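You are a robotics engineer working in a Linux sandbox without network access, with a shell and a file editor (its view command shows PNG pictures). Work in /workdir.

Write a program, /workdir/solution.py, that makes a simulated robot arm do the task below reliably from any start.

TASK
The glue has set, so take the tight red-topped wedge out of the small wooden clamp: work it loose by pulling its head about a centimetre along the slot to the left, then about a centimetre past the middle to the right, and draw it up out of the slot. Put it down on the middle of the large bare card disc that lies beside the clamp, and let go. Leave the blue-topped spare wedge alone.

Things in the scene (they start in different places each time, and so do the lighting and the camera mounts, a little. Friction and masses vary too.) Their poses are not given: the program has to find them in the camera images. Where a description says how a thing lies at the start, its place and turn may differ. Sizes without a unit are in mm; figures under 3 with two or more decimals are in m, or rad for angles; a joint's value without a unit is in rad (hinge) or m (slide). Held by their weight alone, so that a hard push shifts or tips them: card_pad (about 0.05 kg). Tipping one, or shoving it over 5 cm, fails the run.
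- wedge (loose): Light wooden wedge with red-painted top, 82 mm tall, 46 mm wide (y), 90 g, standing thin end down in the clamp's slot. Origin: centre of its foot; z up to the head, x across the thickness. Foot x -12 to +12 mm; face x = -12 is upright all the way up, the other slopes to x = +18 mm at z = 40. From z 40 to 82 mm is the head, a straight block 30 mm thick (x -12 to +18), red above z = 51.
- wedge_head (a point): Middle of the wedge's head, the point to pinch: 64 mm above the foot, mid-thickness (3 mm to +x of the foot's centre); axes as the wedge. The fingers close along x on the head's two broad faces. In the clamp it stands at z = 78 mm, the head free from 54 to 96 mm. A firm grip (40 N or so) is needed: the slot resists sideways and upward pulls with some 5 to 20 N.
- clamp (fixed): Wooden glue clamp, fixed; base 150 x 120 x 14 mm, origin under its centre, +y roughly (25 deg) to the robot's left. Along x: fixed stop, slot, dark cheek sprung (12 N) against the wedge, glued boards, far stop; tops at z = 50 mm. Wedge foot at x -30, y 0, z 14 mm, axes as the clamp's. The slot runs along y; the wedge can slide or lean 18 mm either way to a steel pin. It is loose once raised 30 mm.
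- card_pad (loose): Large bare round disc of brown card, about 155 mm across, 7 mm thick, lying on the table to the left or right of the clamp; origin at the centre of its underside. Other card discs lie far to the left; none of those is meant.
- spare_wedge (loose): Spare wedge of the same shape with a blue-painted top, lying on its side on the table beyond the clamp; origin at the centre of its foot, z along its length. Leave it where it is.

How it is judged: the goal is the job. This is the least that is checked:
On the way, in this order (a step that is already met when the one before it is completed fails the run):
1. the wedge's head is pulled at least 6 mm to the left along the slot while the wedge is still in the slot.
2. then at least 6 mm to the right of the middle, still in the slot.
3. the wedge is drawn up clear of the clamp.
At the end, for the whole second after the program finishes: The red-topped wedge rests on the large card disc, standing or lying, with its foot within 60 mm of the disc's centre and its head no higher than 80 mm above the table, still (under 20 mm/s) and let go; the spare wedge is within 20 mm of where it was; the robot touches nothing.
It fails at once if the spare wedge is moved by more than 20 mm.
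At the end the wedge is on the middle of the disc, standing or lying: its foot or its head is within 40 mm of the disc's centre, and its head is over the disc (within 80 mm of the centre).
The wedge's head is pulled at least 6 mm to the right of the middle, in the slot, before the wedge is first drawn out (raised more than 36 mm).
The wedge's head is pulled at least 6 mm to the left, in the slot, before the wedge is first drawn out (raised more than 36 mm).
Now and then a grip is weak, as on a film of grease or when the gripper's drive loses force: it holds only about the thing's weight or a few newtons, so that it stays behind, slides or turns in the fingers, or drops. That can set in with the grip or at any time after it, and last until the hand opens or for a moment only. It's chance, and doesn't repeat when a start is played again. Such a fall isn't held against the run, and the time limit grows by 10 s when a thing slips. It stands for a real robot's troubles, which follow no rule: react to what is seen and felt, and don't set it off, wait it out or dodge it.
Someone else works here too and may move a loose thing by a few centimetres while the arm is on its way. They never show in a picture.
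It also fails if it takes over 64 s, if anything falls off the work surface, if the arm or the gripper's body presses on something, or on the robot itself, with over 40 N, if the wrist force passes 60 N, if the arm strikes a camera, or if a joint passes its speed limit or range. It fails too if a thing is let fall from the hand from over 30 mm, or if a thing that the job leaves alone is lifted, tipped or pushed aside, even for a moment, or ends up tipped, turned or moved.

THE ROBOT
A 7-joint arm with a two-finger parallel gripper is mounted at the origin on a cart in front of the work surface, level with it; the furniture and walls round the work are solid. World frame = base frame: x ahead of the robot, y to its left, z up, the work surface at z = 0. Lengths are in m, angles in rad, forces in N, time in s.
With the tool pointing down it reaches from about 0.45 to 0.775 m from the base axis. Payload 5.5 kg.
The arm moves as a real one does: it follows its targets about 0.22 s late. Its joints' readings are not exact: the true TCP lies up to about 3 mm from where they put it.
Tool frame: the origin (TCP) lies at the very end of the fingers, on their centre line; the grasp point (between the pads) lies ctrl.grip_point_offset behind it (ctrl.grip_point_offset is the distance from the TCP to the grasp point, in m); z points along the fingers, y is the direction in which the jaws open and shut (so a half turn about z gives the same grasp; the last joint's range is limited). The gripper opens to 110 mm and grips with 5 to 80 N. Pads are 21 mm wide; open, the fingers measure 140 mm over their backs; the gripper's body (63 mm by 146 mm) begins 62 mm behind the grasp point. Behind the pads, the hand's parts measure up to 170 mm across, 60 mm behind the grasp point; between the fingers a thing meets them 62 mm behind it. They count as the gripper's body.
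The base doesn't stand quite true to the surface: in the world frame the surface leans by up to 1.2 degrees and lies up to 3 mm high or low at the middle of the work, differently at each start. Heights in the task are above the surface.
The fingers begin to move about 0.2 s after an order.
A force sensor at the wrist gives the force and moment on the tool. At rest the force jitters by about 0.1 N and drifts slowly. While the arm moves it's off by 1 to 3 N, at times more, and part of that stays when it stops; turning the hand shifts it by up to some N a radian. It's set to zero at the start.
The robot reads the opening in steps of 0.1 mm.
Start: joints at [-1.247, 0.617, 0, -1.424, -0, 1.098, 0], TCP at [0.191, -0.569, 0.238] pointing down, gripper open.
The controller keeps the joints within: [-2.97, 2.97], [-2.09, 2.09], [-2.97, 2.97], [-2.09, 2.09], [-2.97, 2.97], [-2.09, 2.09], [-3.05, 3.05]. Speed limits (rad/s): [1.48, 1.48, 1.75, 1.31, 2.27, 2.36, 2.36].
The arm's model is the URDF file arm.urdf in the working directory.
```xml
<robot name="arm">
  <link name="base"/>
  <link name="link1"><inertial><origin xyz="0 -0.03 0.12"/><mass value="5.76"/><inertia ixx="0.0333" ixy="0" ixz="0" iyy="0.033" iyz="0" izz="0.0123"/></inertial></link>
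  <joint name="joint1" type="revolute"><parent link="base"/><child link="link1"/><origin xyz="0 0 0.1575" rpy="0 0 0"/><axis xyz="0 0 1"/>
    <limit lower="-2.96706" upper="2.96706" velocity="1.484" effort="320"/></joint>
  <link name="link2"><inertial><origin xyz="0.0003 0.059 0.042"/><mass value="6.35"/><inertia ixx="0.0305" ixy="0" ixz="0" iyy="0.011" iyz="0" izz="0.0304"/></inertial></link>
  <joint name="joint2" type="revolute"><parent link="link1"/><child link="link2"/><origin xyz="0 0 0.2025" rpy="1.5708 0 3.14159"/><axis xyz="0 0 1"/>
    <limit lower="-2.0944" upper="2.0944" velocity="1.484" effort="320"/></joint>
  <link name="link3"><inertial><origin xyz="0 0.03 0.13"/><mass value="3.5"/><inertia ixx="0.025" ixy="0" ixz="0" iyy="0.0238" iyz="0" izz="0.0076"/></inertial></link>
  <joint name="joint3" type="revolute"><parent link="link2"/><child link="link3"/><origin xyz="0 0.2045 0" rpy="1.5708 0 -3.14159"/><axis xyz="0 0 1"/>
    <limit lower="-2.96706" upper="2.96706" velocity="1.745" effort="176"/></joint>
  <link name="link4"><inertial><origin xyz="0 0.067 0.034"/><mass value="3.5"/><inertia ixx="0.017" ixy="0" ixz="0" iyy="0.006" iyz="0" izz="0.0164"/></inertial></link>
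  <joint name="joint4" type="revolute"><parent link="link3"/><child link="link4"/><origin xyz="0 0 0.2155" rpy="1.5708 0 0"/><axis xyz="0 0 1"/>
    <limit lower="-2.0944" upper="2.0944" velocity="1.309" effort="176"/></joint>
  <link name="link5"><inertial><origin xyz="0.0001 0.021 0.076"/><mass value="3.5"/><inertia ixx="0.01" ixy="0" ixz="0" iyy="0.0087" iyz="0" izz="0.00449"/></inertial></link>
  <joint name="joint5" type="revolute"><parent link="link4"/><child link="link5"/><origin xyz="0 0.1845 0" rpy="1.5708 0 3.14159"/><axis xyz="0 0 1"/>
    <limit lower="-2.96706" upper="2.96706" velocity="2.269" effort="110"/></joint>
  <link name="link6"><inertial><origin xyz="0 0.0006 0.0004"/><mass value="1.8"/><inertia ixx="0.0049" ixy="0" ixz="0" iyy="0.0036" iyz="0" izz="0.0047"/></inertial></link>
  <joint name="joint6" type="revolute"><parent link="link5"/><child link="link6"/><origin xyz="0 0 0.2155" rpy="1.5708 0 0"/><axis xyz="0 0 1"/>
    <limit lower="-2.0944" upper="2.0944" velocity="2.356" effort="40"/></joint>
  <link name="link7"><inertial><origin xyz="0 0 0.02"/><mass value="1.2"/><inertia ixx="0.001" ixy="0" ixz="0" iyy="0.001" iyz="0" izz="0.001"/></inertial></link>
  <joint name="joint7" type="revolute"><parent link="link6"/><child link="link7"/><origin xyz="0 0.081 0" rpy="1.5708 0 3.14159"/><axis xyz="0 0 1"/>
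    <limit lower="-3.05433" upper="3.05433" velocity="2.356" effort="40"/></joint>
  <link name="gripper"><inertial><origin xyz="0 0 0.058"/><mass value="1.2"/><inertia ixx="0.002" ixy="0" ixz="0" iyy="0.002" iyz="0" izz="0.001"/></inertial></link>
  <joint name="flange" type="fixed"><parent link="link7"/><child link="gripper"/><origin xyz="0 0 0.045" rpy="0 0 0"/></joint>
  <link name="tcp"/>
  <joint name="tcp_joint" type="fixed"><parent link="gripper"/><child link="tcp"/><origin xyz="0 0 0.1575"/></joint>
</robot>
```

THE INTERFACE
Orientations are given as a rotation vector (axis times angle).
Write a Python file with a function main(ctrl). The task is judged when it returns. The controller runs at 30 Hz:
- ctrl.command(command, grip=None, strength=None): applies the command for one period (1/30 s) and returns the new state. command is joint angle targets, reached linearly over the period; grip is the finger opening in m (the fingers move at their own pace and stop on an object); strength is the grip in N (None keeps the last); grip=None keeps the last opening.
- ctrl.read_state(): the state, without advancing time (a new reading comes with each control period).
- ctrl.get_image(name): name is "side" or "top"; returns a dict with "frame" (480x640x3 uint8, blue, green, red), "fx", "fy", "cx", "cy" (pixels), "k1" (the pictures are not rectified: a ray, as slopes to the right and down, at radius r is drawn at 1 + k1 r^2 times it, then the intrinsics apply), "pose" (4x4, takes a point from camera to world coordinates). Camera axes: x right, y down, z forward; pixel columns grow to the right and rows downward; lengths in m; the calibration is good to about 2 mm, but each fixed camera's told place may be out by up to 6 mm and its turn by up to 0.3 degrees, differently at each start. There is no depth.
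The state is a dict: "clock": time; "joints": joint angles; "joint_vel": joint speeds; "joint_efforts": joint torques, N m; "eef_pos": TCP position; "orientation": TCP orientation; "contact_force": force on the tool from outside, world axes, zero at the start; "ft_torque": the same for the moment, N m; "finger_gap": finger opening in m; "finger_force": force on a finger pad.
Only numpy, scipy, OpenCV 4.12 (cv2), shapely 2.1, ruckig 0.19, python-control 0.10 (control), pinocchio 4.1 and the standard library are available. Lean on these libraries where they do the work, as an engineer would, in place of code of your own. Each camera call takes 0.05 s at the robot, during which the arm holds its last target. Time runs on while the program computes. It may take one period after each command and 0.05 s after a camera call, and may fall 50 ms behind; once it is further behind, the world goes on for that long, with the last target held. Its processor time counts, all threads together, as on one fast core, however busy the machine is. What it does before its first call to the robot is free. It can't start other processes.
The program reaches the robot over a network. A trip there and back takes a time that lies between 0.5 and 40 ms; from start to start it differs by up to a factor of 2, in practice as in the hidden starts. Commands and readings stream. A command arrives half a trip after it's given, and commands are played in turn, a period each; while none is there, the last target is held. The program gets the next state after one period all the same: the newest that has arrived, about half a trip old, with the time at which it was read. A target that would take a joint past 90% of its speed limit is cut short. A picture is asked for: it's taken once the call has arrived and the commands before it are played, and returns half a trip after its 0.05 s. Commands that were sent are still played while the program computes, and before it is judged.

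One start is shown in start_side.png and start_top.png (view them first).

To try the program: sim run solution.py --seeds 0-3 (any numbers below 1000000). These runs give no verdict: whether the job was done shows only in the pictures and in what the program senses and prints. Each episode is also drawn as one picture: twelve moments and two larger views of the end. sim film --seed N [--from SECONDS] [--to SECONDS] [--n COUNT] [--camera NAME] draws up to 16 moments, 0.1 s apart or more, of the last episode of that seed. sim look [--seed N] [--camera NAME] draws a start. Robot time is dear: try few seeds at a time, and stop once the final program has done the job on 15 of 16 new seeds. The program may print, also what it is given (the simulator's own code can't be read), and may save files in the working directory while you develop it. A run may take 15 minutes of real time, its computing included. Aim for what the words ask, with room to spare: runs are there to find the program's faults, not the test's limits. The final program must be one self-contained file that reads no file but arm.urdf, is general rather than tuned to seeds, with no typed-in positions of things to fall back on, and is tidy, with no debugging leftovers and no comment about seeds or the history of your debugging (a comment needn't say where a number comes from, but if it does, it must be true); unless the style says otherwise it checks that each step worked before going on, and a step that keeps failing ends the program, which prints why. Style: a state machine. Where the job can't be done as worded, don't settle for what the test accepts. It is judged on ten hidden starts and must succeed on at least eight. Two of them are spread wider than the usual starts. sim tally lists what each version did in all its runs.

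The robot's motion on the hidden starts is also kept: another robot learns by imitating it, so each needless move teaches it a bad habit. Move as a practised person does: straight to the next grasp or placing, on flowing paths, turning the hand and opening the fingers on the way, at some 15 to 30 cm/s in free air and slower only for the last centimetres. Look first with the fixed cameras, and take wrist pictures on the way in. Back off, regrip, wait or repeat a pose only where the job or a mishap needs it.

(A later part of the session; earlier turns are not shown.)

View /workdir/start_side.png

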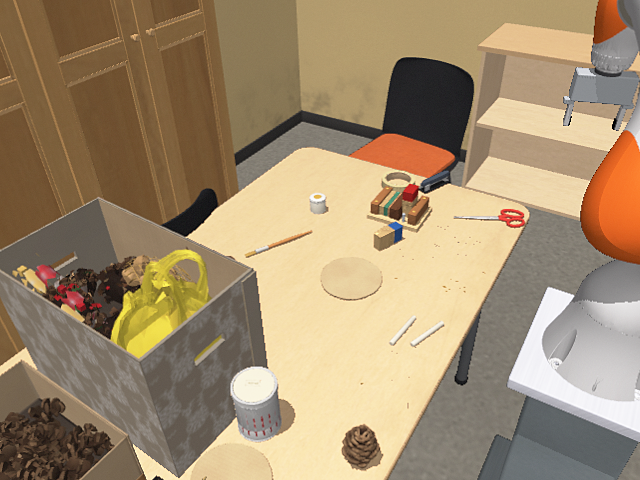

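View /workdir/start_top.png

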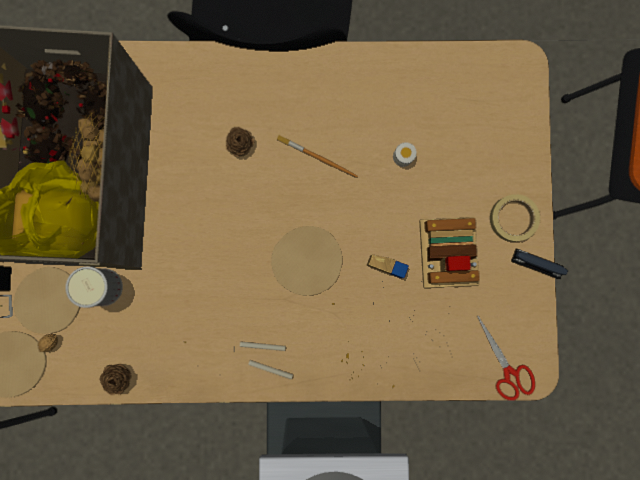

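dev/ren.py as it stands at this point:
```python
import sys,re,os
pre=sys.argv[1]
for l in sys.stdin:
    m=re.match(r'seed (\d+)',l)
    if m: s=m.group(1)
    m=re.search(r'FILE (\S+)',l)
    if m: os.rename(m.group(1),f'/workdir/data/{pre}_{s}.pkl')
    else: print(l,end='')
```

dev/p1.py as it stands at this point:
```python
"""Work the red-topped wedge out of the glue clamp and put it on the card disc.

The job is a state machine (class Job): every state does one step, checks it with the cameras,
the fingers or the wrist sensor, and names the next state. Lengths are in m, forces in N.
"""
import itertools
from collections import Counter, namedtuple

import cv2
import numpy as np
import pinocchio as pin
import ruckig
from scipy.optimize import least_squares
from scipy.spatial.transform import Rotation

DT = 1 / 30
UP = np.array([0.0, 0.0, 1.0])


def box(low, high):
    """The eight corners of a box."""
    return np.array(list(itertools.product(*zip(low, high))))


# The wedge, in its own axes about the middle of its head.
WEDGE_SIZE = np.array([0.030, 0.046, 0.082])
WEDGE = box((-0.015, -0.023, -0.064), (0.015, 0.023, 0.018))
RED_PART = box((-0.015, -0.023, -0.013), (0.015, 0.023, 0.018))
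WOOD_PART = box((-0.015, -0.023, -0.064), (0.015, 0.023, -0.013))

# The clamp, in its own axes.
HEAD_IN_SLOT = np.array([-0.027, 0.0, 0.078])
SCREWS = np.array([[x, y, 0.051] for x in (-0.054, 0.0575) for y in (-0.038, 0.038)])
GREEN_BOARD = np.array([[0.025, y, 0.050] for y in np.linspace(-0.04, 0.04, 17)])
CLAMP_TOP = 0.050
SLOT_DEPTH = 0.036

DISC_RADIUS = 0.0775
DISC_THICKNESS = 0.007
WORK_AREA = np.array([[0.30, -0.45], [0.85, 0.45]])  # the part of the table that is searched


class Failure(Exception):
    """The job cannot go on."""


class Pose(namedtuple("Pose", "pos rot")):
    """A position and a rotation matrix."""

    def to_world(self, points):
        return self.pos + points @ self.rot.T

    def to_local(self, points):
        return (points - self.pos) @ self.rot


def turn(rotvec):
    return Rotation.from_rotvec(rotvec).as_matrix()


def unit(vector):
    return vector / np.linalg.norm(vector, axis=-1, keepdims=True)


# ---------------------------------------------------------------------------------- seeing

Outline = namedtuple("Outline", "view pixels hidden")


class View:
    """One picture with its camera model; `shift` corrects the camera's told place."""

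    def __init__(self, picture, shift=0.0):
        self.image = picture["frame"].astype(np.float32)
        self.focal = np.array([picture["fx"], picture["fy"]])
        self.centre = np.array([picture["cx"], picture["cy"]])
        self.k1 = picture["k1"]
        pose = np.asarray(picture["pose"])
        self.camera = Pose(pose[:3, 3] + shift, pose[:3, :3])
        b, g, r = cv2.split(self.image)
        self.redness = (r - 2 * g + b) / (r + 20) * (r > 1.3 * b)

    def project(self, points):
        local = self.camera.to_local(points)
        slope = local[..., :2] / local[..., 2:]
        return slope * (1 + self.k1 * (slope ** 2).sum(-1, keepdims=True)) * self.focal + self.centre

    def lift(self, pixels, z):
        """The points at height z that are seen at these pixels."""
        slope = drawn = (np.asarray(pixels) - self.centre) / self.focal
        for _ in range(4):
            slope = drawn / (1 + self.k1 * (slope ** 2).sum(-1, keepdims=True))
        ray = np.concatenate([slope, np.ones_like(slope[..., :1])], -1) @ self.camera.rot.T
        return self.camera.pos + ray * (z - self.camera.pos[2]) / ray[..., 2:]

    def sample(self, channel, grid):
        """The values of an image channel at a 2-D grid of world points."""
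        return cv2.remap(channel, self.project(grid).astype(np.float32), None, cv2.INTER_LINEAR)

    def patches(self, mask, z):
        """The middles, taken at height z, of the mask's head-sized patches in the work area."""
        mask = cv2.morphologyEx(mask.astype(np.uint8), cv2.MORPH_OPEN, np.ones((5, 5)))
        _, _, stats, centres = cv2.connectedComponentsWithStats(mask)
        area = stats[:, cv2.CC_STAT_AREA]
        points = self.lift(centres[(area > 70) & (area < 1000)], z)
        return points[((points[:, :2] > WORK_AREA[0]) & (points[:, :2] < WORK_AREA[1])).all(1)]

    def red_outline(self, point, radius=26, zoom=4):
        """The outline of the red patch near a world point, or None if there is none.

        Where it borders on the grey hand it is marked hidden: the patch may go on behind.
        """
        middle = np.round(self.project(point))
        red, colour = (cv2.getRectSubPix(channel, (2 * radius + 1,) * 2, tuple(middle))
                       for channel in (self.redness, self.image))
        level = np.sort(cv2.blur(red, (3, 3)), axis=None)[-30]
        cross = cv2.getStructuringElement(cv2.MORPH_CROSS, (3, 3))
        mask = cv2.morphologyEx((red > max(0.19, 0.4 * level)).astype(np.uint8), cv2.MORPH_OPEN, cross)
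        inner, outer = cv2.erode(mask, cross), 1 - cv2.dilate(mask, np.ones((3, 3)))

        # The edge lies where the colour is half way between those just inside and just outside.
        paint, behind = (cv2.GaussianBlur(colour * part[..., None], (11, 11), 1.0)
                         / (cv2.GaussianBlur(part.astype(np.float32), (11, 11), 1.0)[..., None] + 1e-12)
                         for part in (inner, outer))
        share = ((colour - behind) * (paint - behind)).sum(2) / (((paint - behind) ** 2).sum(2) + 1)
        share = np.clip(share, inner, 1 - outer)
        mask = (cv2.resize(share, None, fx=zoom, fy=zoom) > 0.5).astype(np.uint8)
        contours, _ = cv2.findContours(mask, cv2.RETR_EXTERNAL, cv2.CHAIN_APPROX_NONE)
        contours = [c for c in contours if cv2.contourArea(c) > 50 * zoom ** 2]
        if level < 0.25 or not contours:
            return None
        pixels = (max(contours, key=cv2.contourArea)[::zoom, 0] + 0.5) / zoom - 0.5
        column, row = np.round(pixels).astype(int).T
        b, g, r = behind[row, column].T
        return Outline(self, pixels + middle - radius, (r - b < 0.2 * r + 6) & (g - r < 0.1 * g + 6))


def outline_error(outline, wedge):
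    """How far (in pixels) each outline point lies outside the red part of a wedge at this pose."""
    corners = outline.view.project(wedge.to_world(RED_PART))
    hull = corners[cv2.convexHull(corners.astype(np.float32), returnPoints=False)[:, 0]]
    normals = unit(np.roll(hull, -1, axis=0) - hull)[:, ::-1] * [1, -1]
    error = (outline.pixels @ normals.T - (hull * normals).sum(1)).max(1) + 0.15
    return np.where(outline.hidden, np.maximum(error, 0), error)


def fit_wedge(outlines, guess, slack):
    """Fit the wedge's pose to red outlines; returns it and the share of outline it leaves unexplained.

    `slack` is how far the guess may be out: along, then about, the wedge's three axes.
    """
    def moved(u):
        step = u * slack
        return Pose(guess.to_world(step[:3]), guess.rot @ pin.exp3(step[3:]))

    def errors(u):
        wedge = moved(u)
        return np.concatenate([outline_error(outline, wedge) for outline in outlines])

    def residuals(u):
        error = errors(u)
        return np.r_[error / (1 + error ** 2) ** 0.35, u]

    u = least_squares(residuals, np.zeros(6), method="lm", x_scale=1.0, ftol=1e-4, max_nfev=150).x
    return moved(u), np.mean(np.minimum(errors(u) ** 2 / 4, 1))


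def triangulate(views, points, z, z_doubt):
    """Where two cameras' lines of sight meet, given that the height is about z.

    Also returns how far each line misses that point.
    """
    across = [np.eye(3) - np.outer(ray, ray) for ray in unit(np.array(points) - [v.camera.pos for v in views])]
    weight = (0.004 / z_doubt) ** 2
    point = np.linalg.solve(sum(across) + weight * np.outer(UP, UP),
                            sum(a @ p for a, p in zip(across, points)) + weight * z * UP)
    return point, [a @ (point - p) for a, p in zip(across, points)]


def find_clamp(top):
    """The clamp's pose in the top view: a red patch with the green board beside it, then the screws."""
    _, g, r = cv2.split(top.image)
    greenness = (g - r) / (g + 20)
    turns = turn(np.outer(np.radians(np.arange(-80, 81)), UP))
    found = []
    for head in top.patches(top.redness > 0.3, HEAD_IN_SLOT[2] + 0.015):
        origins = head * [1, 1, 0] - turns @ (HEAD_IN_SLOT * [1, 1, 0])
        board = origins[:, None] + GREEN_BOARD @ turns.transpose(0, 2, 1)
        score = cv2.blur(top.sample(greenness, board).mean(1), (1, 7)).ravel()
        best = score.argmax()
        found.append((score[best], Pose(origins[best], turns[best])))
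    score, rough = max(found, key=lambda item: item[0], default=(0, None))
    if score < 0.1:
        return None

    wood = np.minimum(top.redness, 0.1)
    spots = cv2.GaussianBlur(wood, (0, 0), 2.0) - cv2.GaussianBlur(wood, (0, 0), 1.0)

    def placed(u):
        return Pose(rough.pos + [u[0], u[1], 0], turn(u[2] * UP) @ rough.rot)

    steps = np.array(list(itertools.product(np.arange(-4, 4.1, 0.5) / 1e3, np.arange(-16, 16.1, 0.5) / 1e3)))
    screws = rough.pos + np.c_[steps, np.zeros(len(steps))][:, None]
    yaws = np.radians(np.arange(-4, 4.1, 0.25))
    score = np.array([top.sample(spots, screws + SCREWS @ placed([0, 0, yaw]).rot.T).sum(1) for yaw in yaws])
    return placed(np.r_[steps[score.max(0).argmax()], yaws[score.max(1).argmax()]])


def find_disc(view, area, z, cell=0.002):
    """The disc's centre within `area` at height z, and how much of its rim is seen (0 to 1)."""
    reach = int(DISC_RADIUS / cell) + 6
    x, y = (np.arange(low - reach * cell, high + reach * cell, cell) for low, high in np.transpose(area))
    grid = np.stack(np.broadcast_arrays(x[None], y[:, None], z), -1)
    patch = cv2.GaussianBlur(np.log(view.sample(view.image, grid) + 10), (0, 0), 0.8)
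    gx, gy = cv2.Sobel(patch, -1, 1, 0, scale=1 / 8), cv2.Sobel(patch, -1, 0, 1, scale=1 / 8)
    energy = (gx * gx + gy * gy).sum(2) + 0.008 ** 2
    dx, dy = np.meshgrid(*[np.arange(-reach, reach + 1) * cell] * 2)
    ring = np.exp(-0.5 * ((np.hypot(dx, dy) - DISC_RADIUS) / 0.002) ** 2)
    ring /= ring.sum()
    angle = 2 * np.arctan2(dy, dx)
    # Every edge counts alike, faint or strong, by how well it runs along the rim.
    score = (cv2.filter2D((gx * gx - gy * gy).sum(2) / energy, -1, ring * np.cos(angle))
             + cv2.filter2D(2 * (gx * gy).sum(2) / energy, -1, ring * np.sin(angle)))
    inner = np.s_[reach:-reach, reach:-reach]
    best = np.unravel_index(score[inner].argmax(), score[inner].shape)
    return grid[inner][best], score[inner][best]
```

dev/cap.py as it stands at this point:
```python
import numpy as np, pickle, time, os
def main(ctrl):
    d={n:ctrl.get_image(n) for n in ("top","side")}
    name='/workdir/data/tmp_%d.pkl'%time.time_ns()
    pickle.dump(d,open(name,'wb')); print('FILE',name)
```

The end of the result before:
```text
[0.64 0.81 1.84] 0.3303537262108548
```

```bash
cd /workdir; cat > solution.py <<'E'
"""Work the red-topped wedge out of the glue clamp and put it on the card disc.

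The job is a state machine (class Job): every state does one step, checks it with the cameras,
the fingers or the wrist sensor, and names the next state. Lengths are in m, forces in N.
"""
import itertools
from collections import Counter, deque, namedtuple

import cv2
import numpy as np
import pinocchio as pin
import ruckig
from scipy.optimize import least_squares
from scipy.spatial.transform import Rotation

DT = 1 / 30
UP = np.array([0.0, 0.0, 1.0])
FLAT = np.array([1.0, 1.0, 0.0])


def box(low, high):
    """The eight corners of a box."""
    return np.array(list(itertools.product(*zip(low, high))))


# The wedge, in its own axes about the middle of its head.
WEDGE_SIZE = np.array([0.030, 0.046, 0.082])
WEDGE = box((-0.015, -0.023, -0.064), (0.015, 0.023, 0.018))
RED_PART = box((-0.0143, -0.0222, -0.0113), (0.0143, 0.0222, 0.0162))  # as it shows in the pictures
MIDDLE = np.array([0.0, 0.0, -0.023])
FOOT = np.array([0.0, 0.0, -0.064])

# The clamp, in its own axes.
HEAD_IN_SLOT = np.array([-0.027, 0.0, 0.078])
SCREWS = np.array([[x, y, 0.051] for x in (-0.054, 0.0575) for y in (-0.038, 0.038)])
GREEN_BOARD = np.array([[0.025, y, 0.050] for y in np.linspace(-0.04, 0.04, 17)])
CLAMP_BLOCKS = [((-0.075, -0.060, 0.0), (0.075, 0.060, 0.014)), ((-0.066, -0.052, 0.0), (0.069, 0.052, 0.050))]
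SLOT_DEPTH = 0.036

DISC_RADIUS = 0.0775
DISC_THICKNESS = 0.007
WORK_AREA = np.array([[0.30, -0.45], [0.85, 0.45]])  # the part of the table that is searched

FREE_SPEED = 0.28
PULL_SPEED = 0.04
LOOK_SPEED = 0.09  # on the way down, at the last look at the disc
TOUCH_SPEED = 0.025
INNER_REACH = 0.45

LIGHT_GRIP = 6.0  # slips before a contact can overload the wrist
FIRM_GRIP = 45.0
FINGER_ROOM = 0.018  # on each side of the wedge, with the fingers open
PAD_HOLD = 0.030  # how far the wedge can slide down before it leaves the pads
PULL = 0.0115
PULL_ENOUGH = 0.0075
CARRY_HEIGHT = 0.094  # of the wedge's lowest point above the table
LOOK_HEIGHT = 0.040  # likewise, above the disc
HEIGHT_DOUBT = 0.008
MAX_MISFIT = 0.4
MAX_TRIES = 5


class Failure(Exception):
    """The job cannot go on."""


class Pose(namedtuple("Pose", "pos rot")):
    """A position and a rotation matrix."""

    def to_world(self, points):
        return self.pos + points @ self.rot.T

    def to_local(self, points):
        return (points - self.pos) @ self.rot

    def carrying(self, local):
        return Pose(self.to_world(local.pos), self.rot @ local.rot)

    def relative_to(self, frame):
        return Pose(frame.to_local(self.pos), frame.rot.T @ self.rot)

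    def shifted(self, offset):
        return Pose(self.pos + offset, self.rot)


def turn(rotvec):
    return Rotation.from_rotvec(rotvec).as_matrix()


def unit(vector):
    return vector / np.linalg.norm(vector, axis=-1, keepdims=True)


def level_distance(a, b):
    return np.linalg.norm((a - b) * FLAT)


def underside(wedge):
    """The height of the wedge's lowest corner."""
    return wedge.to_world(WEDGE)[:, 2].min()


def levelling(wedge):
    """The smallest turn, as a rotation vector, that lays one of the wedge's faces flat."""
    axis = wedge.rot[:, np.abs(wedge.rot[2]).argmax()]
    return Rotation.align_vectors(UP, axis * np.sign(axis[2]))[0].as_rotvec()


# ------------------------------------------------------------------------------------- seeing

Outline = namedtuple("Outline", "view pixels hidden")


class View:
    """One picture with its camera model; `shift` corrects the camera's told place."""

    def __init__(self, picture, shift=0.0):
        self.image = picture["frame"].astype(np.float32)
        self.focal = np.array([picture["fx"], picture["fy"]])
        self.centre = np.array([picture["cx"], picture["cy"]])
        self.k1 = picture["k1"]
        pose = np.asarray(picture["pose"])
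        self.camera = Pose(pose[:3, 3] + shift, pose[:3, :3])
        b, g, r = cv2.split(self.image)
        self.redness = (r - 2 * g + b) / (r + 20) * (r > 1.3 * b)

    def project(self, points):
        local = self.camera.to_local(points)
        slope = local[..., :2] / local[..., 2:]
        return slope * (1 + self.k1 * (slope ** 2).sum(-1, keepdims=True)) * self.focal + self.centre

    def lift(self, pixels, z):
        """The points at height z that are seen at these pixels."""
        slope = drawn = (np.asarray(pixels) - self.centre) / self.focal
        for _ in range(4):
            slope = drawn / (1 + self.k1 * (slope ** 2).sum(-1, keepdims=True))
        ray = np.concatenate([slope, np.ones_like(slope[..., :1])], -1) @ self.camera.rot.T
        return self.camera.pos + ray * (z - self.camera.pos[2]) / ray[..., 2:]

    def sample(self, channel, grid):
        """The values of an image channel at a 2-D grid of world points."""
        return cv2.remap(channel, self.project(grid).astype(np.float32), None, cv2.INTER_LINEAR)

    def patches(self, mask, z):
        """The middles, taken at height z, of the mask's head-sized patches in the work area."""
        mask = cv2.morphologyEx(mask.astype(np.uint8), cv2.MORPH_OPEN, np.ones((5, 5)))
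        _, _, stats, centres = cv2.connectedComponentsWithStats(mask)
        area = stats[:, cv2.CC_STAT_AREA]
        points = self.lift(centres[(area > 70) & (area < 1000)], z)
        return points[((points[:, :2] > WORK_AREA[0]) & (points[:, :2] < WORK_AREA[1])).all(1)]

    def red_outline(self, point, radius=28, zoom=4):
        """The outline of the red patch near a world point, or None if there is none.

        Where it borders on the grey hand it is marked hidden: the patch may go on behind.
        """
        middle = np.round(self.project(point))
        red, colour = (cv2.getRectSubPix(channel, (2 * radius + 1,) * 2, tuple(middle))
                       for channel in (self.redness, self.image))
        level = np.sort(cv2.blur(red, (3, 3)), axis=None)[-30]
        cross = cv2.getStructuringElement(cv2.MORPH_CROSS, (3, 3))
        mask = cv2.morphologyEx((red > max(0.19, 0.4 * level)).astype(np.uint8), cv2.MORPH_OPEN, cross)
        inner, outer = cv2.erode(mask, cross), 1 - cv2.dilate(mask, np.ones((3, 3)))

        # The edge lies where the colour is half way between those just inside and just outside.
        paint, behind = (cv2.GaussianBlur(colour * part[..., None], (11, 11), 1.0)
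                         / (cv2.GaussianBlur(part.astype(np.float32), (11, 11), 1.0)[..., None] + 1e-12)
                         for part in (inner, outer))
        share = ((colour - behind) * (paint - behind)).sum(2) / (((paint - behind) ** 2).sum(2) + 1)
        mask = (cv2.resize(np.clip(share, inner, 1 - outer), None, fx=zoom, fy=zoom) > 0.5).astype(np.uint8)
        contours, _ = cv2.findContours(mask, cv2.RETR_EXTERNAL, cv2.CHAIN_APPROX_NONE)
        contours = [c for c in contours if cv2.contourArea(c) > 50 * zoom ** 2]
        if level < 0.22 or not contours:
            return None
        pixels = (max(contours, key=cv2.contourArea)[::zoom, 0] + 0.5) / zoom - 0.5
        column, row = np.round(pixels).astype(int).T
        b, g, r = behind[row, column].T
        return Outline(self, pixels + middle - radius, (r - b < 0.2 * r + 6) & (g - r < 0.1 * g + 6))


def outline_error(outline, wedge):
    """How far (in pixels) each outline point lies outside the red part of a wedge at this pose."""
    corners = outline.view.project(wedge.to_world(RED_PART))
    hull = corners[cv2.convexHull(corners.astype(np.float32), returnPoints=False)[:, 0]]
    normals = unit(np.roll(hull, -1, axis=0) - hull)[:, ::-1] * [1, -1]
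    error = (outline.pixels @ normals.T - (hull * normals).sum(1)).max(1) + 0.15
    return np.where(outline.hidden, np.maximum(error, 0), error)


def fit_wedge(outlines, guess, axes, slide, twist):
    """Fit the wedge's pose to red outlines; returns it and the misfit (0 to 1).

    The guess may be out by about `slide` along, and `twist` about, the three `axes`.
    """
    def moved(u):
        return Pose(guess.pos + axes @ (u[:3] * slide), pin.exp3(axes @ (u[3:] * twist)) @ guess.rot)

    def errors(u):
        wedge = moved(u)
        return np.concatenate([outline_error(outline, wedge) for outline in outlines])

    def residuals(u):
        error = errors(u)
        return np.r_[error / (1 + error ** 2) ** 0.35, u]

    u = least_squares(residuals, np.zeros(6), method="lm", x_scale=1.0, ftol=1e-3, max_nfev=150).x
    return moved(u), np.mean(np.minimum(errors(u) ** 2 / 4, 1))


def track_wedge(view, guess, axes, slide, twist):
    """The wedge's pose near a guess, from one view; None if it is not seen there."""
    outline = view.red_outline(guess.pos)
    if outline is None:
        return None
    wedge, misfit = fit_wedge([outline], guess, axes, slide, twist)
    return wedge if misfit < MAX_MISFIT else None


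def triangulate(views, points, z, z_doubt):
    """Where the cameras' lines of sight through `points` meet, given that the height is about z.

    Also returns by how much each line misses that place.
    """
    across = [np.eye(3) - np.outer(ray, ray) for ray in unit(np.array(points) - [v.camera.pos for v in views])]
    weight = (0.004 / z_doubt) ** 2
    place = np.linalg.solve(sum(across) + weight * np.outer(UP, UP),
                            sum(a @ p for a, p in zip(across, points)) + weight * z * UP)
    return place, [a @ (place - p) for a, p in zip(across, points)]


def find_clamp(top):
    """The clamp's pose in the top view, or None: a red patch with the green board beside it."""
    _, g, r = cv2.split(top.image)
    greenness = (g - r) / (g + 20)
    turns = turn(np.outer(np.radians(np.arange(-80, 81)), UP))
    found = []
    for head in top.patches(top.redness > 0.3, HEAD_IN_SLOT[2] + 0.015):
        origins = (head - turns @ HEAD_IN_SLOT) * FLAT
        board = origins[:, None] + GREEN_BOARD @ turns.transpose(0, 2, 1)
        score = cv2.blur(top.sample(greenness, board).mean(1), (1, 7)).ravel()
        found.append((score.max(), Pose(origins[score.argmax()], turns[score.argmax()])))
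    score, rough = max(found, key=lambda item: item[0], default=(0, None))
    if score < 0.1:
        return None

    # The four brass screws, spots less red than the wood round them, fix the pose finely.
    wood = np.minimum(top.redness, 0.1)
    spots = cv2.GaussianBlur(wood, (0, 0), 2.0) - cv2.GaussianBlur(wood, (0, 0), 1.0)
    steps = np.arange(-16, 17) * 0.0005
    origins = rough.pos + np.array(list(itertools.product(steps, steps, [0.0])))
    turns = turn(np.outer(np.radians(np.arange(-16, 17) * 0.25), UP)) @ rough.rot
    score = np.array([top.sample(spots, origins[:, None] + SCREWS @ rot.T).sum(1) for rot in turns])
    return Pose(origins[score.max(0).argmax()], turns[score.max(1).argmax()])


def find_disc(view, area, z, cell=0.002):
    """The disc's centre within `area`, taken at height z; None if too little of its rim is seen."""
    reach = int(DISC_RADIUS / cell) + 6
    x, y = (np.arange(low - reach * cell, high + reach * cell, cell) for low, high in np.transpose(area))
    grid = np.stack(np.broadcast_arrays(x[None], y[:, None], z), -1)
    patch = view.sample(view.image, grid)
    shade = cv2.GaussianBlur(np.log(patch + 10), (0, 0), 0.8)
    gx, gy = cv2.Sobel(shade, -1, 1, 0, scale=1 / 8), cv2.Sobel(shade, -1, 0, 1, scale=1 / 8)
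    energy = (gx * gx + gy * gy).sum(2) + 0.008 ** 2
    dx, dy = np.meshgrid(*[np.arange(-reach, reach + 1) * cell] * 2)
    ring = np.exp(-0.5 * ((np.hypot(dx, dy) - DISC_RADIUS) / 0.002) ** 2)
    ring /= ring.sum()
    angle = 2 * np.arctan2(dy, dx)

    # Every edge counts alike, faint or strong, by how well it runs along the rim.
    score = (cv2.filter2D((gx * gx - gy * gy).sum(2) / energy, -1, ring * np.cos(angle))
             + cv2.filter2D(2 * (gx * gy).sum(2) / energy, -1, ring * np.sin(angle)))
    b, g, r = cv2.split(patch)
    brown = ((r > 1.15 * b) & (r < 1.6 * g)).astype(np.float32)
    score *= cv2.blur(brown, (reach * 3 // 2,) * 2) > 0.5  # rules out the arm's round links
    inner = np.s_[reach:-reach, reach:-reach]
    best = np.unravel_index(score[inner].argmax(), score[inner].shape)
    return grid[inner][best] if score[inner][best] > 0.33 else None


def find_fallen_wedge(views, empty_views, table):
    """The wedge's pose, however it lies, from the top and side views; None if it is not found."""
    return None


# ------------------------------------------------------------------------------------- moving

def rounded(points, blend=0.13):
    """A path along a polyline with its corners rounded."""
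    t = np.linspace(0, 1, 25)[:, None]
    path = [points[0]]
    for i in range(1, len(points) - 1):
        ends = []
        for j in (i - 1, i + 1):
            leg = points[j] - points[i]
            share = 1.0 if j in (0, len(points) - 1) else 0.5
            ends.append(points[i] + leg * min(share, blend / (np.linalg.norm(leg) + 1e-9)))
        path += [path[-1] + t * (ends[0] - path[-1]), (1 - t) ** 2 * ends[0] + 2 * t * (1 - t) * points[i] + t ** 2 * ends[1]]
        path.append(ends[1])
    return np.vstack(path + [points[-1]])


def arch(start, goal, height, leave=0.0, enter=0.0):
    """A path over `height` that leaves and arrives upright, bowed out if it would pass too near the base."""
    first, last = start + leave * UP, goal + enter * UP
    corners = [point * FLAT + max(height, point[2]) * UP for point in (first, last)]
    path = np.vstack([start, rounded([first, *corners, last]), goal])
    radius = np.hypot(path[:, 0], path[:, 1])
    along = np.linalg.norm((path - start) * FLAT, axis=1) / (level_distance(start, goal) + 1e-9)
    bow = along * (1 - along)
    lack = min(INNER_REACH, radius[0], radius[-1]) - radius
    path[:, :2] *= (1 + bow * max(0, (lack / (bow + 1e-3)).max()) / radius)[:, None]
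    return path


class Arm:
    """The arm and gripper. Poses are those of the grasp point, in the tool's axes."""

    JOINTS = [0, 1, 3, 4, 5, 6]  # the third joint stays put, which keeps the elbow up

    def __init__(self, ctrl):
        self.model = pin.buildModelFromUrdf("arm.urdf")
        self.data = self.model.createData()
        self.tcp = self.model.getFrameId("tcp")
        self.ctrl = ctrl
        self.state = ctrl.read_state()
        self.joints = np.array(self.state["joints"])
        self.target = self.pose
        self.velocity = np.zeros(3)
        self.forces = deque([self.force], maxlen=6)

    @property
    def pose(self):
        rot = turn(self.state["orientation"])
        return Pose(self.state["eef_pos"] - self.ctrl.grip_point_offset * rot[:, 2], rot)

    @property
    def force(self):
        return np.array(self.state["contact_force"])

    @property
    def steady_force(self):
        return np.median(self.forces, axis=0)

    @property
    def gap(self):
        return self.state["finger_gap"]

    @property
    def squeeze(self):
        return self.state["finger_force"]

    def solve(self, pose):
        """Joint angles for a pose, continuing from the present ones; None if it is out of reach."""
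        tip = pose.to_world(self.ctrl.grip_point_offset * UP)
        joints = self.joints.copy()
        for _ in range(40):
            jacobian = pin.computeFrameJacobian(self.model, self.data, joints, self.tcp, pin.LOCAL_WORLD_ALIGNED)
            now = pin.updateFramePlacement(self.model, self.data, self.tcp)
            error = np.r_[tip - now.translation, pin.log3(pose.rot @ now.rotation.T)]
            if np.linalg.norm(error) < 1e-6:
                return joints if (np.abs(joints) < self.model.upperPositionLimit - 0.02).all() else None
            change = np.linalg.lstsq(jacobian[:, self.JOINTS], error, rcond=1e-4)[0]
            joints[self.JOINTS] += change / max(1, np.abs(change).max() / 0.3)
        return None

    def step(self, pose=None, grip=None, strength=None):
        """Command a pose (or keep the last) for one period."""
        pose = pose or self.target
        joints = self.solve(pose)
        if joints is None:
            raise Failure(f"the point {pose.pos.round(3)} is out of reach")
        self.velocity = (pose.pos - self.target.pos) / DT
        self.joints, self.target = joints, pose
        self.state = self.ctrl.command(joints, grip, strength)
        self.forces.append(self.force)

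    def wait(self, done, seconds, grip=None, strength=None):
        """Hold the pose until done() or for at most this long; returns done()."""
        for _ in range(round(seconds / DT)):
            self.step(None, grip, strength)
            if done():
                return True
        return False

    def arrived(self, tolerance):
        return np.linalg.norm(self.pose.pos - self.target.pos) < tolerance

    def plan(self, path, speed, rot=None, end_speed=0.0, acceleration=0.55):
        """Poses, one a period, along a path from the present target; the hand turns to `rot` on the way."""
        distance = np.r_[0, np.cumsum(np.linalg.norm(np.diff(path, axis=0), axis=1) + 1e-9)]
        length, first = distance[-1], self.target.rot
        spin = np.zeros(3) if rot is None else pin.log3(rot @ first.T)
        request, timing = ruckig.InputParameter(1), ruckig.Trajectory(1)
        speed = min(speed, 0.7 * length / (np.linalg.norm(spin) + 1e-9))
        stoppable = min(speed, np.sqrt(0.6 * acceleration * length))
        request.current_velocity = [min(np.linalg.norm(self.velocity), stoppable)]
        request.target_position, request.target_velocity = [length], [min(end_speed, stoppable)]
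        request.max_velocity, request.max_acceleration, request.max_jerk = [speed], [acceleration], [5.0]
        ruckig.Ruckig(1).calculate(request, timing)
        times = np.linspace(0, timing.duration, max(1, round(timing.duration / DT)) + 1)[1:]
        poses = []
        for travelled in (timing.at_time(t)[0][0] for t in times):
            share = min(1.0, travelled / length / 0.9)
            poses.append(Pose(np.array([np.interp(travelled, distance, axis) for axis in path.T]),
                              pin.exp3(spin * share ** 2 * (3 - 2 * share)) @ first))
        return deque(poses)

    def follow(self, poses, grip=None):
        for pose in poses:
            self.step(pose, grip)

    def halt(self):
        """Stop quickly: ease off sideways, and take back what is still to come of a descent."""
        if self.velocity[2] < 0:
            self.target = self.target.shifted(max(0.0, self.pose.pos[2] - self.target.pos[2]) * UP)
            self.velocity[2] = 0
        for velocity in np.linspace(self.velocity, 0, 7)[1:]:
            self.step(self.target.shifted(velocity * DT))


def hand_pose(point, closing, approach=-UP):
    """The pose that pinches `point` along `closing`, the fingers pointing as near `approach` as they can."""
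    across = unit(np.cross(closing, approach))
    return Pose(point, np.column_stack([across, closing, np.cross(across, closing)]))


# ------------------------------------------------------------------------------------ the job

class Job:
    """The state machine. Each state is a method that returns the next state, or None at the end."""

    def __init__(self, ctrl):
        self.ctrl = ctrl
        self.arm = Arm(ctrl)
        self.shifts = {"top": 0.0, "side": 0.0}  # corrections that make the two cameras agree
        self.first_views = None
        self.clamp = None
        self.disc = None  # middle of its upper face
        self.wedge = None  # pose at which it was last known
        self.in_slot = True
        self.pulls = deque([+1, -1])  # still to do: to the left, then to the right
        self.grasp = None  # hand pose at which to take the wedge
        self.width = WEDGE_SIZE[0]  # of the wedge, between the fingers
        self.in_hand = None  # the wedge's pose in the hand
        self.free_force = np.zeros(3)  # the wrist's reading with nothing touched
        self.sight_error = np.zeros(3)  # of the side view, with the fingers hiding part of the head
        self.motion = deque()
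        self.setbacks = Counter()

    def run(self):
        state = self.look
        while state:
            state = state()

    def retry(self, state, trouble):
        """Go to `state` to mend a trouble, unless that trouble keeps coming back."""
        self.setbacks[trouble] += 1
        if self.setbacks[trouble] >= MAX_TRIES:
            raise Failure(f"{trouble} ({MAX_TRIES} times)")
        print(f"{self.arm.state['clock']:.1f} s: {trouble}")
        return state

    # States of the plain run, in order.

    def look(self):
        """Find the clamp, the wedge and the disc, and bring the two cameras to agree on the wedge."""
        pictures = {name: self.ctrl.get_image(name) for name in self.shifts}
        top, side = (View(picture) for picture in pictures.values())
        clamp = find_clamp(top)
        if clamp is None:
            return self.retry(self.look, "the clamp with the red wedge is not seen")
        wedge = Pose(clamp.to_world(HEAD_IN_SLOT), clamp.rot)
        from_side = track_wedge(side, wedge, clamp.rot, (0.02, 0.02, 0), 0)
        if from_side is None:
            return self.retry(self.look, "the side camera does not see the wedge")
        head, misses = triangulate((top, side), (wedge.pos, from_side.pos), HEAD_IN_SLOT[2], 0.004)
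        self.shifts = dict(zip(pictures, misses))
        self.clamp, self.wedge = clamp.shifted(head - wedge.pos), Pose(head, clamp.rot)
        self.first_views = [View(picture, self.shifts[name]) for name, picture in pictures.items()]

        z = self.clamp.pos[2] + DISC_THICKNESS
        centres = [find_disc(view, WORK_AREA, z) for view in self.first_views]
        sightings = [(view, centre) for view, centre in zip(self.first_views, centres) if centre is not None]
        if not sightings:
            return self.retry(self.look, "the card disc is not seen")
        self.disc, _ = triangulate(*zip(*sightings), z, 0.005)
        self.grasp = self.slot_grasp()
        return self.reach

    def reach(self):
        """Bring the open fingers down round the wedge."""
        arm = self.arm
        height = max(self.grasp.pos[2], self.clamp.pos[2] + 0.05) + 0.085
        if level_distance(arm.target.pos, self.grasp.pos) < 0.03:
            height = self.grasp.pos[2]
        path = arch(arm.target.pos, self.grasp.pos, height, enter=min(0.035, max(0, arm.target.pos[2] - self.grasp.pos[2])))
        for pose in arm.plan(path, FREE_SPEED, self.grasp.rot):
            arm.step(pose, self.opening())
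            if np.linalg.norm(arm.force - arm.steady_force) > 12:
                arm.halt()
                return self.retry(self.search, "the hand met something on its way to the wedge")
        return self.grip

    def grip(self):
        """Close lightly, let the first finger to touch centre the hand, then squeeze."""
        arm = self.arm
        closing = arm.target.rot[:, 1]
        self.free_force = arm.steady_force
        for _ in range(round(1.5 / DT)):
            push = (arm.force - self.free_force) @ closing
            step = 0.0
            if abs(push) > 4 and arm.squeeze > 1:
                centre = arm.pose.pos + np.sign(push) * (arm.gap - self.width) / 2 * closing
                step = np.clip((centre - arm.target.pos) @ closing * np.sign(push), 0, PULL_SPEED * DT) * np.sign(push)
            arm.step(arm.target.shifted(step * closing), 0.0, LIGHT_GRIP)
            if arm.gap < self.width + 0.002:
                break
        arm.wait(self.holds_firmly, 0.5, 0.0, FIRM_GRIP)
        if not self.holds():
            return self.retry(self.search, "the fingers closed on nothing")
        if not self.holds_firmly():
            return self.retry(self.regrip, "the grip is not firm")
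        self.in_hand = self.wedge.relative_to(arm.pose)
        if not self.pulls:
            return self.draw
        seen = self.track_in_slot(self.view("side"), self.wedge)
        if seen is None:
            return self.retry(self.search, "the wedge is not seen between the fingers")
        self.sight_error = seen.pos - self.wedge.pos
        return self.pull

    def pull(self):
        """Pull the head along the slot to one side of the middle, and see that it came along."""
        arm = self.arm
        side, slot = self.pulls[0], self.clamp.rot[:, 1]
        stroke = (side * PULL - self.clamp.to_local(self.wedge.pos)[1]) * slot
        poses = arm.plan(arm.target.pos + np.outer([0, 1], stroke), PULL_SPEED)
        end = poses[-1]
        compliance = self.clamp.rot @ np.diag([1.5e-4, 0, 4e-5]) @ self.clamp.rot.T  # m/s per N; none along the slot
        give = np.zeros(3)
        for tick in range(len(poses) + round(0.4 / DT)):
            force = arm.force - self.free_force
            if abs(force @ slot) > 35:
                arm.step(arm.pose)
                break
            give += compliance @ force * DT
            arm.step((poses.popleft() if poses else end).shifted(give))
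            if not poses and abs((arm.pose.pos - end.pos) @ slot) < 0.002:
                break

        view = self.view("side")
        expected = arm.pose.carrying(self.in_hand)
        seen = self.track_in_slot(view, expected.shifted(self.sight_error))
        if seen is None or not self.holds():
            return self.retry(self.search, "the wedge is not seen between the fingers")
        self.wedge = seen.shifted(-self.sight_error)
        self.in_hand = self.wedge.relative_to(arm.pose)
        if side * self.clamp.to_local(self.wedge.pos)[1] < PULL_ENOUGH:
            return self.retry(self.regrip, "the wedge stayed behind in a pull")
        self.pulls.popleft()
        if np.linalg.norm(self.wedge.pos - expected.pos) > 0.005 or not self.holds_firmly():
            return self.retry(self.regrip, "the grip gave way")
        if self.pulls:
            return self.pull
        self.update_disc(view)
        return self.draw

    def draw(self):
        """Start for the disc by drawing the wedge straight up."""
        arm = self.arm
        start, goal = arm.target.pos, self.place_pose(LOOK_HEIGHT)
        rise = max(0.0, self.clamp.pos[2] + CARRY_HEIGHT - underside(self.wedge))
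        if not self.in_slot:
            rise = min(rise, 0.03 + 0.5 * level_distance(start, goal.pos))
        path = arch(start, goal.pos, start[2] + rise, leave=rise / 2)
        self.motion = arm.plan(path, FREE_SPEED, goal.rot, LOOK_SPEED, acceleration=0.4)

        # Fingers that still hold the wedge at this height have it clear, even if it slid.
        clear = min(self.clamp.pos[2] + HEAD_IN_SLOT[2] + SLOT_DEPTH + PAD_HOLD, start[2] + rise - 0.005)
        while self.motion and arm.pose.pos[2] < clear:
            arm.step(self.motion.popleft())
            if not self.holds():
                arm.halt()
                return self.retry(self.look_in_slot if self.in_slot else self.search, "the wedge slipped out on the way up")
        self.in_slot = False
        return self.carry

    def carry(self):
        """Go on to just above the disc, and look again at the disc and at how the wedge hangs."""
        arm = self.arm
        while self.motion:
            arm.step(self.motion.popleft())
            if not self.holds():
                arm.halt()
                return self.retry(self.search, "the wedge dropped on the way")
        hand = arm.pose
        view = self.view("side")
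        hand = Pose((hand.pos + arm.pose.pos) / 2, hand.rot)
        self.update_disc(view)
        expected = hand.carrying(self.in_hand)
        seen = track_wedge(view, expected, hand.rot, (0.002, 0.002, 0.015), (0, 0.15, 0))
        if seen and underside(seen) < underside(expected) - HEIGHT_DOUBT / 2:
            self.in_hand = seen.relative_to(hand)
        return self.set_down

    def set_down(self):
        """Lower the wedge on to the middle of the disc until the wrist feels it stand."""
        arm = self.arm
        start, goal = arm.target.pos, self.place_pose(HEIGHT_DOUBT)
        drop = max(0.0, start[2] - goal.pos[2]) * UP
        poses = arm.plan(rounded([start, start - 0.2 * drop, goal.pos + 0.5 * drop, goal.pos]),
                         0.12, goal.rot, TOUCH_SPEED)
        poses += [goal.shifted(-depth * UP) for depth in np.arange(0, 3 * HEIGHT_DOUBT, TOUCH_SPEED * DT)[1:]]
        hanging = arm.steady_force[2]
        for pose in poses:
            low = arm.pose.pos[2] < goal.pos[2] + 0.02
            arm.step(pose, None, LIGHT_GRIP if low else None)
            if not self.holds():
                arm.halt()
                return self.retry(self.search, "the wedge dropped on the way")
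            if arm.force[2] - hanging > 4.5:
                if not low:
                    arm.halt()
                    self.wedge = arm.pose.carrying(self.in_hand)
                    return self.retry(self.draw, "the wedge met something above the disc")
                break
        arm.step(arm.target.shifted((arm.pose.pos[2] - arm.target.pos[2]) * UP))
        return self.let_go

    def let_go(self):
        """Open the fingers and lift them off."""
        arm = self.arm
        self.wedge = arm.pose.carrying(self.in_hand)
        self.wedge = self.wedge.shifted((self.disc[2] - underside(self.wedge)) * UP)
        if not arm.wait(lambda: arm.gap > self.width + 0.004, 1.0, self.opening(), FIRM_GRIP):
            return self.retry(self.let_go, "the fingers do not open")
        arm.follow(arm.plan(arm.target.pos + np.outer([0, 0.07], UP), FREE_SPEED))
        arm.wait(lambda: arm.arrived(0.01), 0.5)
        return self.check

    def check(self):
        """See that the wedge rests where it was put, on the middle of the disc."""
        view = self.view("side")
        self.update_disc(view)
        seen = track_wedge(view, self.wedge, np.eye(3), (0.01, 0.01, 0), (0, 0, 0.1))
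        if seen is None or level_distance(seen.pos, self.wedge.pos) > 0.02 or not self.on_disc(seen):
            return self.retry(self.search, "the wedge is not where it should be")
        return None

    # States that mend a mishap.

    def regrip(self):
        """Open the fingers and centre them on the resting wedge again."""
        arm = self.arm
        arm.wait(lambda: arm.gap > self.width + 0.008, 1.0, self.opening(), FIRM_GRIP)
        if self.in_slot:
            self.grasp = self.slot_grasp()
        arm.follow(arm.plan(np.array([arm.target.pos, self.grasp.pos]), PULL_SPEED))
        return self.grip

    def look_in_slot(self):
        """The fingers slid off while drawing: see how high the wedge was left in the slot."""
        arm = self.arm
        arm.wait(lambda: arm.gap > self.width + FINGER_ROOM, 1.0, self.opening())
        seen = track_wedge(self.view("side"), self.wedge.shifted(0.01 * UP), self.clamp.rot,
                           (0.003, 0.002, 0.02), (0.15, 0, 0))
        if seen is None or not self.sits_in_slot(seen):
            return self.search
        self.wedge = seen
        self.grasp = self.slot_grasp()
        return self.reach

    def search(self):
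        """Swing the arm out of the top camera's way, find the wedge and choose how to take it."""
        arm = self.arm
        start = arm.target.pos
        azimuth = max(np.arctan2(start[1], start[0]) - 0.65, -1.25)
        aside = turn(azimuth * UP) @ [max(np.hypot(*start[:2]), 0.5), 0, 0.2]
        closing = turn(0.5 * (azimuth - np.arctan2(start[1], start[0])) * UP) @ unit(arm.target.rot[:, 1] * FLAT)
        if arm.gap > 0.01:
            arm.wait(lambda: arm.squeeze < 0.5, 1.0, min(0.11, arm.gap + 0.02))
        path = arch(start, aside, aside[2], leave=max(0.0, 0.13 - start[2]))
        arm.follow(arm.plan(path, FREE_SPEED, hand_pose(aside, closing).rot))
        arm.wait(lambda: arm.arrived(0.01), 0.5)
        views = [self.view(name) for name in self.shifts]
        self.update_disc(views[1])
        wedge = find_fallen_wedge(views, self.first_views, self.clamp.pos[2])
        raise Failure("search")

    # What the states share.

    def view(self, name):
        view = View(self.ctrl.get_image(name), self.shifts[name])
        self.arm.state = self.ctrl.read_state()
        return view

    def opening(self):
        return min(0.11, self.width + 2 * FINGER_ROOM)

    def holds(self):
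        return self.arm.gap > self.width - 0.008

    def holds_firmly(self):
        return self.holds() and self.arm.squeeze > 0.7 * FIRM_GRIP

    def sits_in_slot(self, wedge):
        foot = self.clamp.to_local(wedge.to_world(FOOT)) - HEAD_IN_SLOT - FOOT
        return (np.abs(foot) < (0.012, 0.03, SLOT_DEPTH - 0.003)).all() and wedge.rot[2, 2] > 0.85

    def on_disc(self, wedge):
        foot, head = (level_distance(point, self.disc) for point in (wedge.to_world(FOOT), wedge.pos))
        return min(foot, head) < 0.025 and foot < 0.05 and head < 0.065

    def track_in_slot(self, view, guess):
        return track_wedge(view, guess, self.clamp.rot, (0.004, 0.015, 0), (0.06, 0, 0))

    def update_disc(self, view):
        """Follow the disc if it has been moved; while it is hidden its last place stands."""
        centre = find_disc(view, self.disc[:2] + np.array([[-0.08], [0.08]]), self.disc[2])
        if centre is not None:
            self.disc = centre

    def slot_grasp(self):
        """The pinch on the head's broad faces, with the half turn that suits the last joint."""
        poses = [hand_pose(self.wedge.pos, sign * self.clamp.rot[:, 0]) for sign in (1, -1)]
        return self.first_reachable(sorted(poses, key=lambda pose: -pose.rot[:, 1] @ self.arm.target.rot[:, 1]))

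    def place_pose(self, height):
        """The hand pose that holds the wedge level, this high over the middle of the disc."""
        rot = self.arm.target.rot
        tilt = levelling(Pose(np.zeros(3), rot).carrying(self.in_hand))
        if np.linalg.norm(tilt) > 0.12:
            rot = turn(tilt) @ rot

        # The hand keeps its narrow sides to the things that stand left and right.
        heading = np.arctan(rot[1, 1] / rot[0, 1])
        poses = []
        for wanted in (np.clip(heading, -0.5, 0.5), 0.0, -heading):
            hand = Pose(np.zeros(3), turn((wanted - heading) * UP) @ rot)
            wedge = hand.carrying(self.in_hand)
            poses.append(hand.shifted(self.disc - wedge.to_world(MIDDLE) * FLAT + (height - underside(wedge)) * UP))
        return self.first_reachable(poses)

    def first_reachable(self, poses):
        for pose in poses:
            if self.arm.solve(pose) is not None:
                return pose
        raise Failure("the arm cannot reach the wedge or the disc")


def main(ctrl):
    try:
        Job(ctrl).run()
    except Failure as failure:
        print(f"Gave up: {failure}.")
    else:
        print("The wedge is on the disc.")
E
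cat > dev/harness.py <<'E'
import pickle,time
class Rec:
    def __init__(s,c): s.c=c; s.log=[]; s.pics=[]; s.grip_point_offset=c.grip_point_offset; s.tag=''; s.hook=None
    def read_state(s): return s.c.read_state()
    def command(s,q,grip=None,strength=None):
        if s.hook: grip,strength=s.hook(grip,strength)
        st=s.c.command(q,grip,strength); s.log.append(dict(st,q=np.array(q),grip=grip,strength=strength,tag=s.tag)); return st
    def get_image(s,n):
        a=s.c.read_state(); d=s.c.get_image(n); s.pics.append(dict(d,name=n,before=a,after=s.c.read_state(),tag=s.tag)); return d
    def save(s):
        name='/workdir/data/tmp_%d.pkl'%time.time_ns(); pickle.dump((s.log,s.pics),open(name,'wb')); print('FILE',name)
_fit=fit_wedge; MIS=[]
def fit_wedge(*a):
    r=_fit(*a); MIS.append(r[1]); return r
def mm(v): return np.round(np.asarray(v)*1e3,1).tolist()
INJECT=None
def main(ctrl):
    c=Rec(ctrl); job=Job(c); state=job.look; out=[]
    if INJECT: INJECT(c,job)
    try:
        while state:
            c.tag=n=state.__name__; MIS.clear(); k=len(c.log); state=state(); a=job.arm
            F=max([np.linalg.norm(l['contact_force']) for l in c.log[k:]],default=0)
            s='%5.2f %-8s F%4.1f'%(a.state['clock'],n,F)
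            if MIS: s+=' mis %.2f'%min(MIS)
            if job.disc is None: print(s); continue
            if n in('look','pull','carry','check','search'): s+=' disc %s'%mm(job.disc)
            if n=='look': s+=' head %s yaw %.0f'%(mm(job.wedge.pos),np.degrees(np.arctan2(job.clamp.rot[1,0],job.clamp.rot[0,0])))
            if n in('grip','pull','look_in_slot','search'): s+=' wedge %s hand %s'%(mm(job.clamp.to_local(job.wedge.pos)-HEAD_IN_SLOT),mm(job.clamp.to_local(a.pose.pos)-HEAD_IN_SLOT))
            if n=='grip': s+=' sight %s gap %.1f'%(mm(job.sight_error@job.clamp.rot),a.gap*1e3)
            if n in('pull','carry'): s+=' inhand %s'%mm(job.in_hand.pos)
            if n=='set_down': s+=' dz %s'%mm(underside(a.pose.carrying(job.in_hand))-job.disc[2])
            if n not in('reach','draw','let_go') or F>15: print(s)
        print('DONE')
    except Failure as e: print('FAIL',e)
    finally: c.save()
E
cat > dev/go.sh <<'E'
#!/bin/bash
# go.sh seeds [inject file] [prefix]
cd /workdir; cat solution.py dev/harness.py $2 > dev/run.py; sim run dev/run.py --seeds $1 | python3 dev/ren.py ${3:-run} | sed 's/(forces smoothed.*limit)//' | grep -v '^  printed'
E
chmod +x dev/go.sh; dev/go.sh 0-3
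```

```text
seed 0: ran (11.08 s, 0.15 s of it while the program computed)
  peaks : {'wrist_N': 44.1, 'joint_speed': 0.43}
     0.00 look     F 0.0 mis 0.02 disc [529.7, -236.7, 0.6] head [495.1, 38.4, 75.3] yaw -20
     4.04 grip     F19.9 mis 0.00 wedge [0.0, -0.0, -0.0] hand [-0.7, -0.1, 0.3] sight [-0.1, -0.6, 0.0] gap 29.8
     4.74 pull     F32.2 mis 0.00 disc [529.7, -236.7, 0.6] wedge [-0.1, 9.9, 0.2] hand [-1.3, 10.3, 0.5] inhand [-0.4, 1.3, 0.3]
     5.67 pull     F10.1 mis 0.01 disc [525.7, -232.7, 0.6] wedge [-0.3, -7.7, 0.4] hand [-1.4, -8.7, 0.8] inhand [1.0, 1.1, 0.3]
     7.54 carry    F 2.5 mis 0.16 disc [529.7, -230.7, 0.6] inhand [1.0, 1.1, 0.3]
     8.57 set_down F11.0 dz -2.0
     9.71 let_go   F52.6
     9.78 check    F 0.0 mis 0.01 disc [531.7, -236.7, 0.6]
    DONE
seed 1: ran (11.1 s, 0.17 s of it while the program computed)
  peaks : {'wrist_N': 38.88, 'joint_speed': 0.41}
     0.00 look     F 0.0 mis 0.06 disc [522.7, 315.1, 8.1] head [486.8, -53.6, 81.0] yaw 18
     3.68 grip     F18.0 mis 0.13 wedge [-0.0, 0.0, 0.0] hand [-0.1, -0.0, 0.5] sight [-0.2, 0.0, 0.0] gap 29.9
     4.38 pull     F27.5 mis 0.12 disc [522.7, 315.1, 8.1] wedge [0.1, 9.7, 0.2] hand [-0.2, 10.3, 0.7] inhand [-0.6, 0.3, 0.5]
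     5.31 pull     F11.9 mis 0.13 disc [520.7, 317.1, 8.1] wedge [-0.2, -7.6, 0.2] hand [-0.3, -8.5, 0.8] inhand [0.9, 0.2, 0.5]
     7.58 carry    F 3.3 mis 0.07 disc [522.7, 317.1, 8.1] inhand [0.9, 0.2, 0.5]
     8.61 set_down F11.3 dz -2.1
     9.74 let_go   F52.0
     9.80 check    F 0.0 mis 0.01 disc [520.7, 317.1, 8.1]
    DONE
seed 2: ran (12.3 s, 0.17 s of it while the program computed)
  peaks : {'wrist_N': 34.51, 'joint_speed': 0.41}; upsets: ['card_pad was moved 19 mm at 8.1 s']
     0.00 look     F 0.0 mis 0.02 disc [637.4, -71.2, 1.6] head [589.7, 221.3, 76.9] yaw -16
     5.06 grip     F19.2 mis 0.01 wedge [0.0, -0.0, -0.0] hand [-4.9, 0.0, -0.2] sight [1.4, -0.3, 0.0] gap 29.8
     5.76 pull     F 7.2 mis 0.00 disc [637.4, -71.2, 1.6] wedge [-0.7, 9.6, -0.2] hand [-5.1, 10.2, -0.1] inhand [-0.7, 4.4, 0.1]
     6.69 pull     F 6.2 mis 0.00 disc [631.4, -65.2, 1.6] wedge [-0.7, -7.8, 0.1] hand [-5.1, -8.3, 0.2] inhand [0.5, 4.4, 0.1]
     8.62 carry    F 3.5 mis 0.00 disc [653.4, -73.2, 1.6] inhand [0.5, 4.4, 0.1]
     9.79 set_down F11.8 dz -2.9
    10.93 let_go   F39.3
    10.99 check    F 0.0 mis 0.03 disc [653.4, -73.2, 1.6]
    DONE
seed 3: ran (10.8 s, 0.17 s of it while the program computed)
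  peaks : {'wrist_N': 49.46, 'joint_speed': 0.37}; upsets: ['card_pad was moved 25 mm at 4.0 s']
     0.00 look     F 0.0 mis 0.03 disc [527.1, 128.8, 5.9] head [498.5, -177.7, 77.2] yaw 3
     3.42 grip     F20.9 mis 0.07 wedge [-0.0, 0.0, 0.0] hand [-0.6, -0.0, 0.3] sight [3.1, -0.1, 0.0] gap 29.8
     4.16 pull     F26.0 mis 0.07 disc [527.1, 128.8, 5.9] wedge [-0.7, 10.1, 0.1] hand [-1.2, 10.4, 0.5] inhand [-0.3, 0.5, 0.4]
     5.14 pull     F 9.7 mis 0.05 disc [515.1, 150.8, 5.9] wedge [-0.8, -8.4, 0.2] hand [-1.6, -9.1, 0.6] inhand [0.7, 0.7, 0.4]
     7.28 carry    F 2.9 mis 0.12 disc [511.1, 152.8, 5.9] inhand [0.7, 0.7, 0.4]
     8.28 set_down F12.7 dz -1.0
     9.42 let_go   F63.3
     9.49 check    F 0.0 mis 0.01 disc [513.1, 150.8, 5.9]
    DONE
seed 0 drawn, picture: /workdir/pics/film_22_0.png
seed 1 drawn, picture: /workdir/pics/film_22_1.png
seed 2 drawn, picture: /workdir/pics/film_22_2.png
seed 3 drawn, picture: /workdir/pics/film_22_3.png
4 run
```

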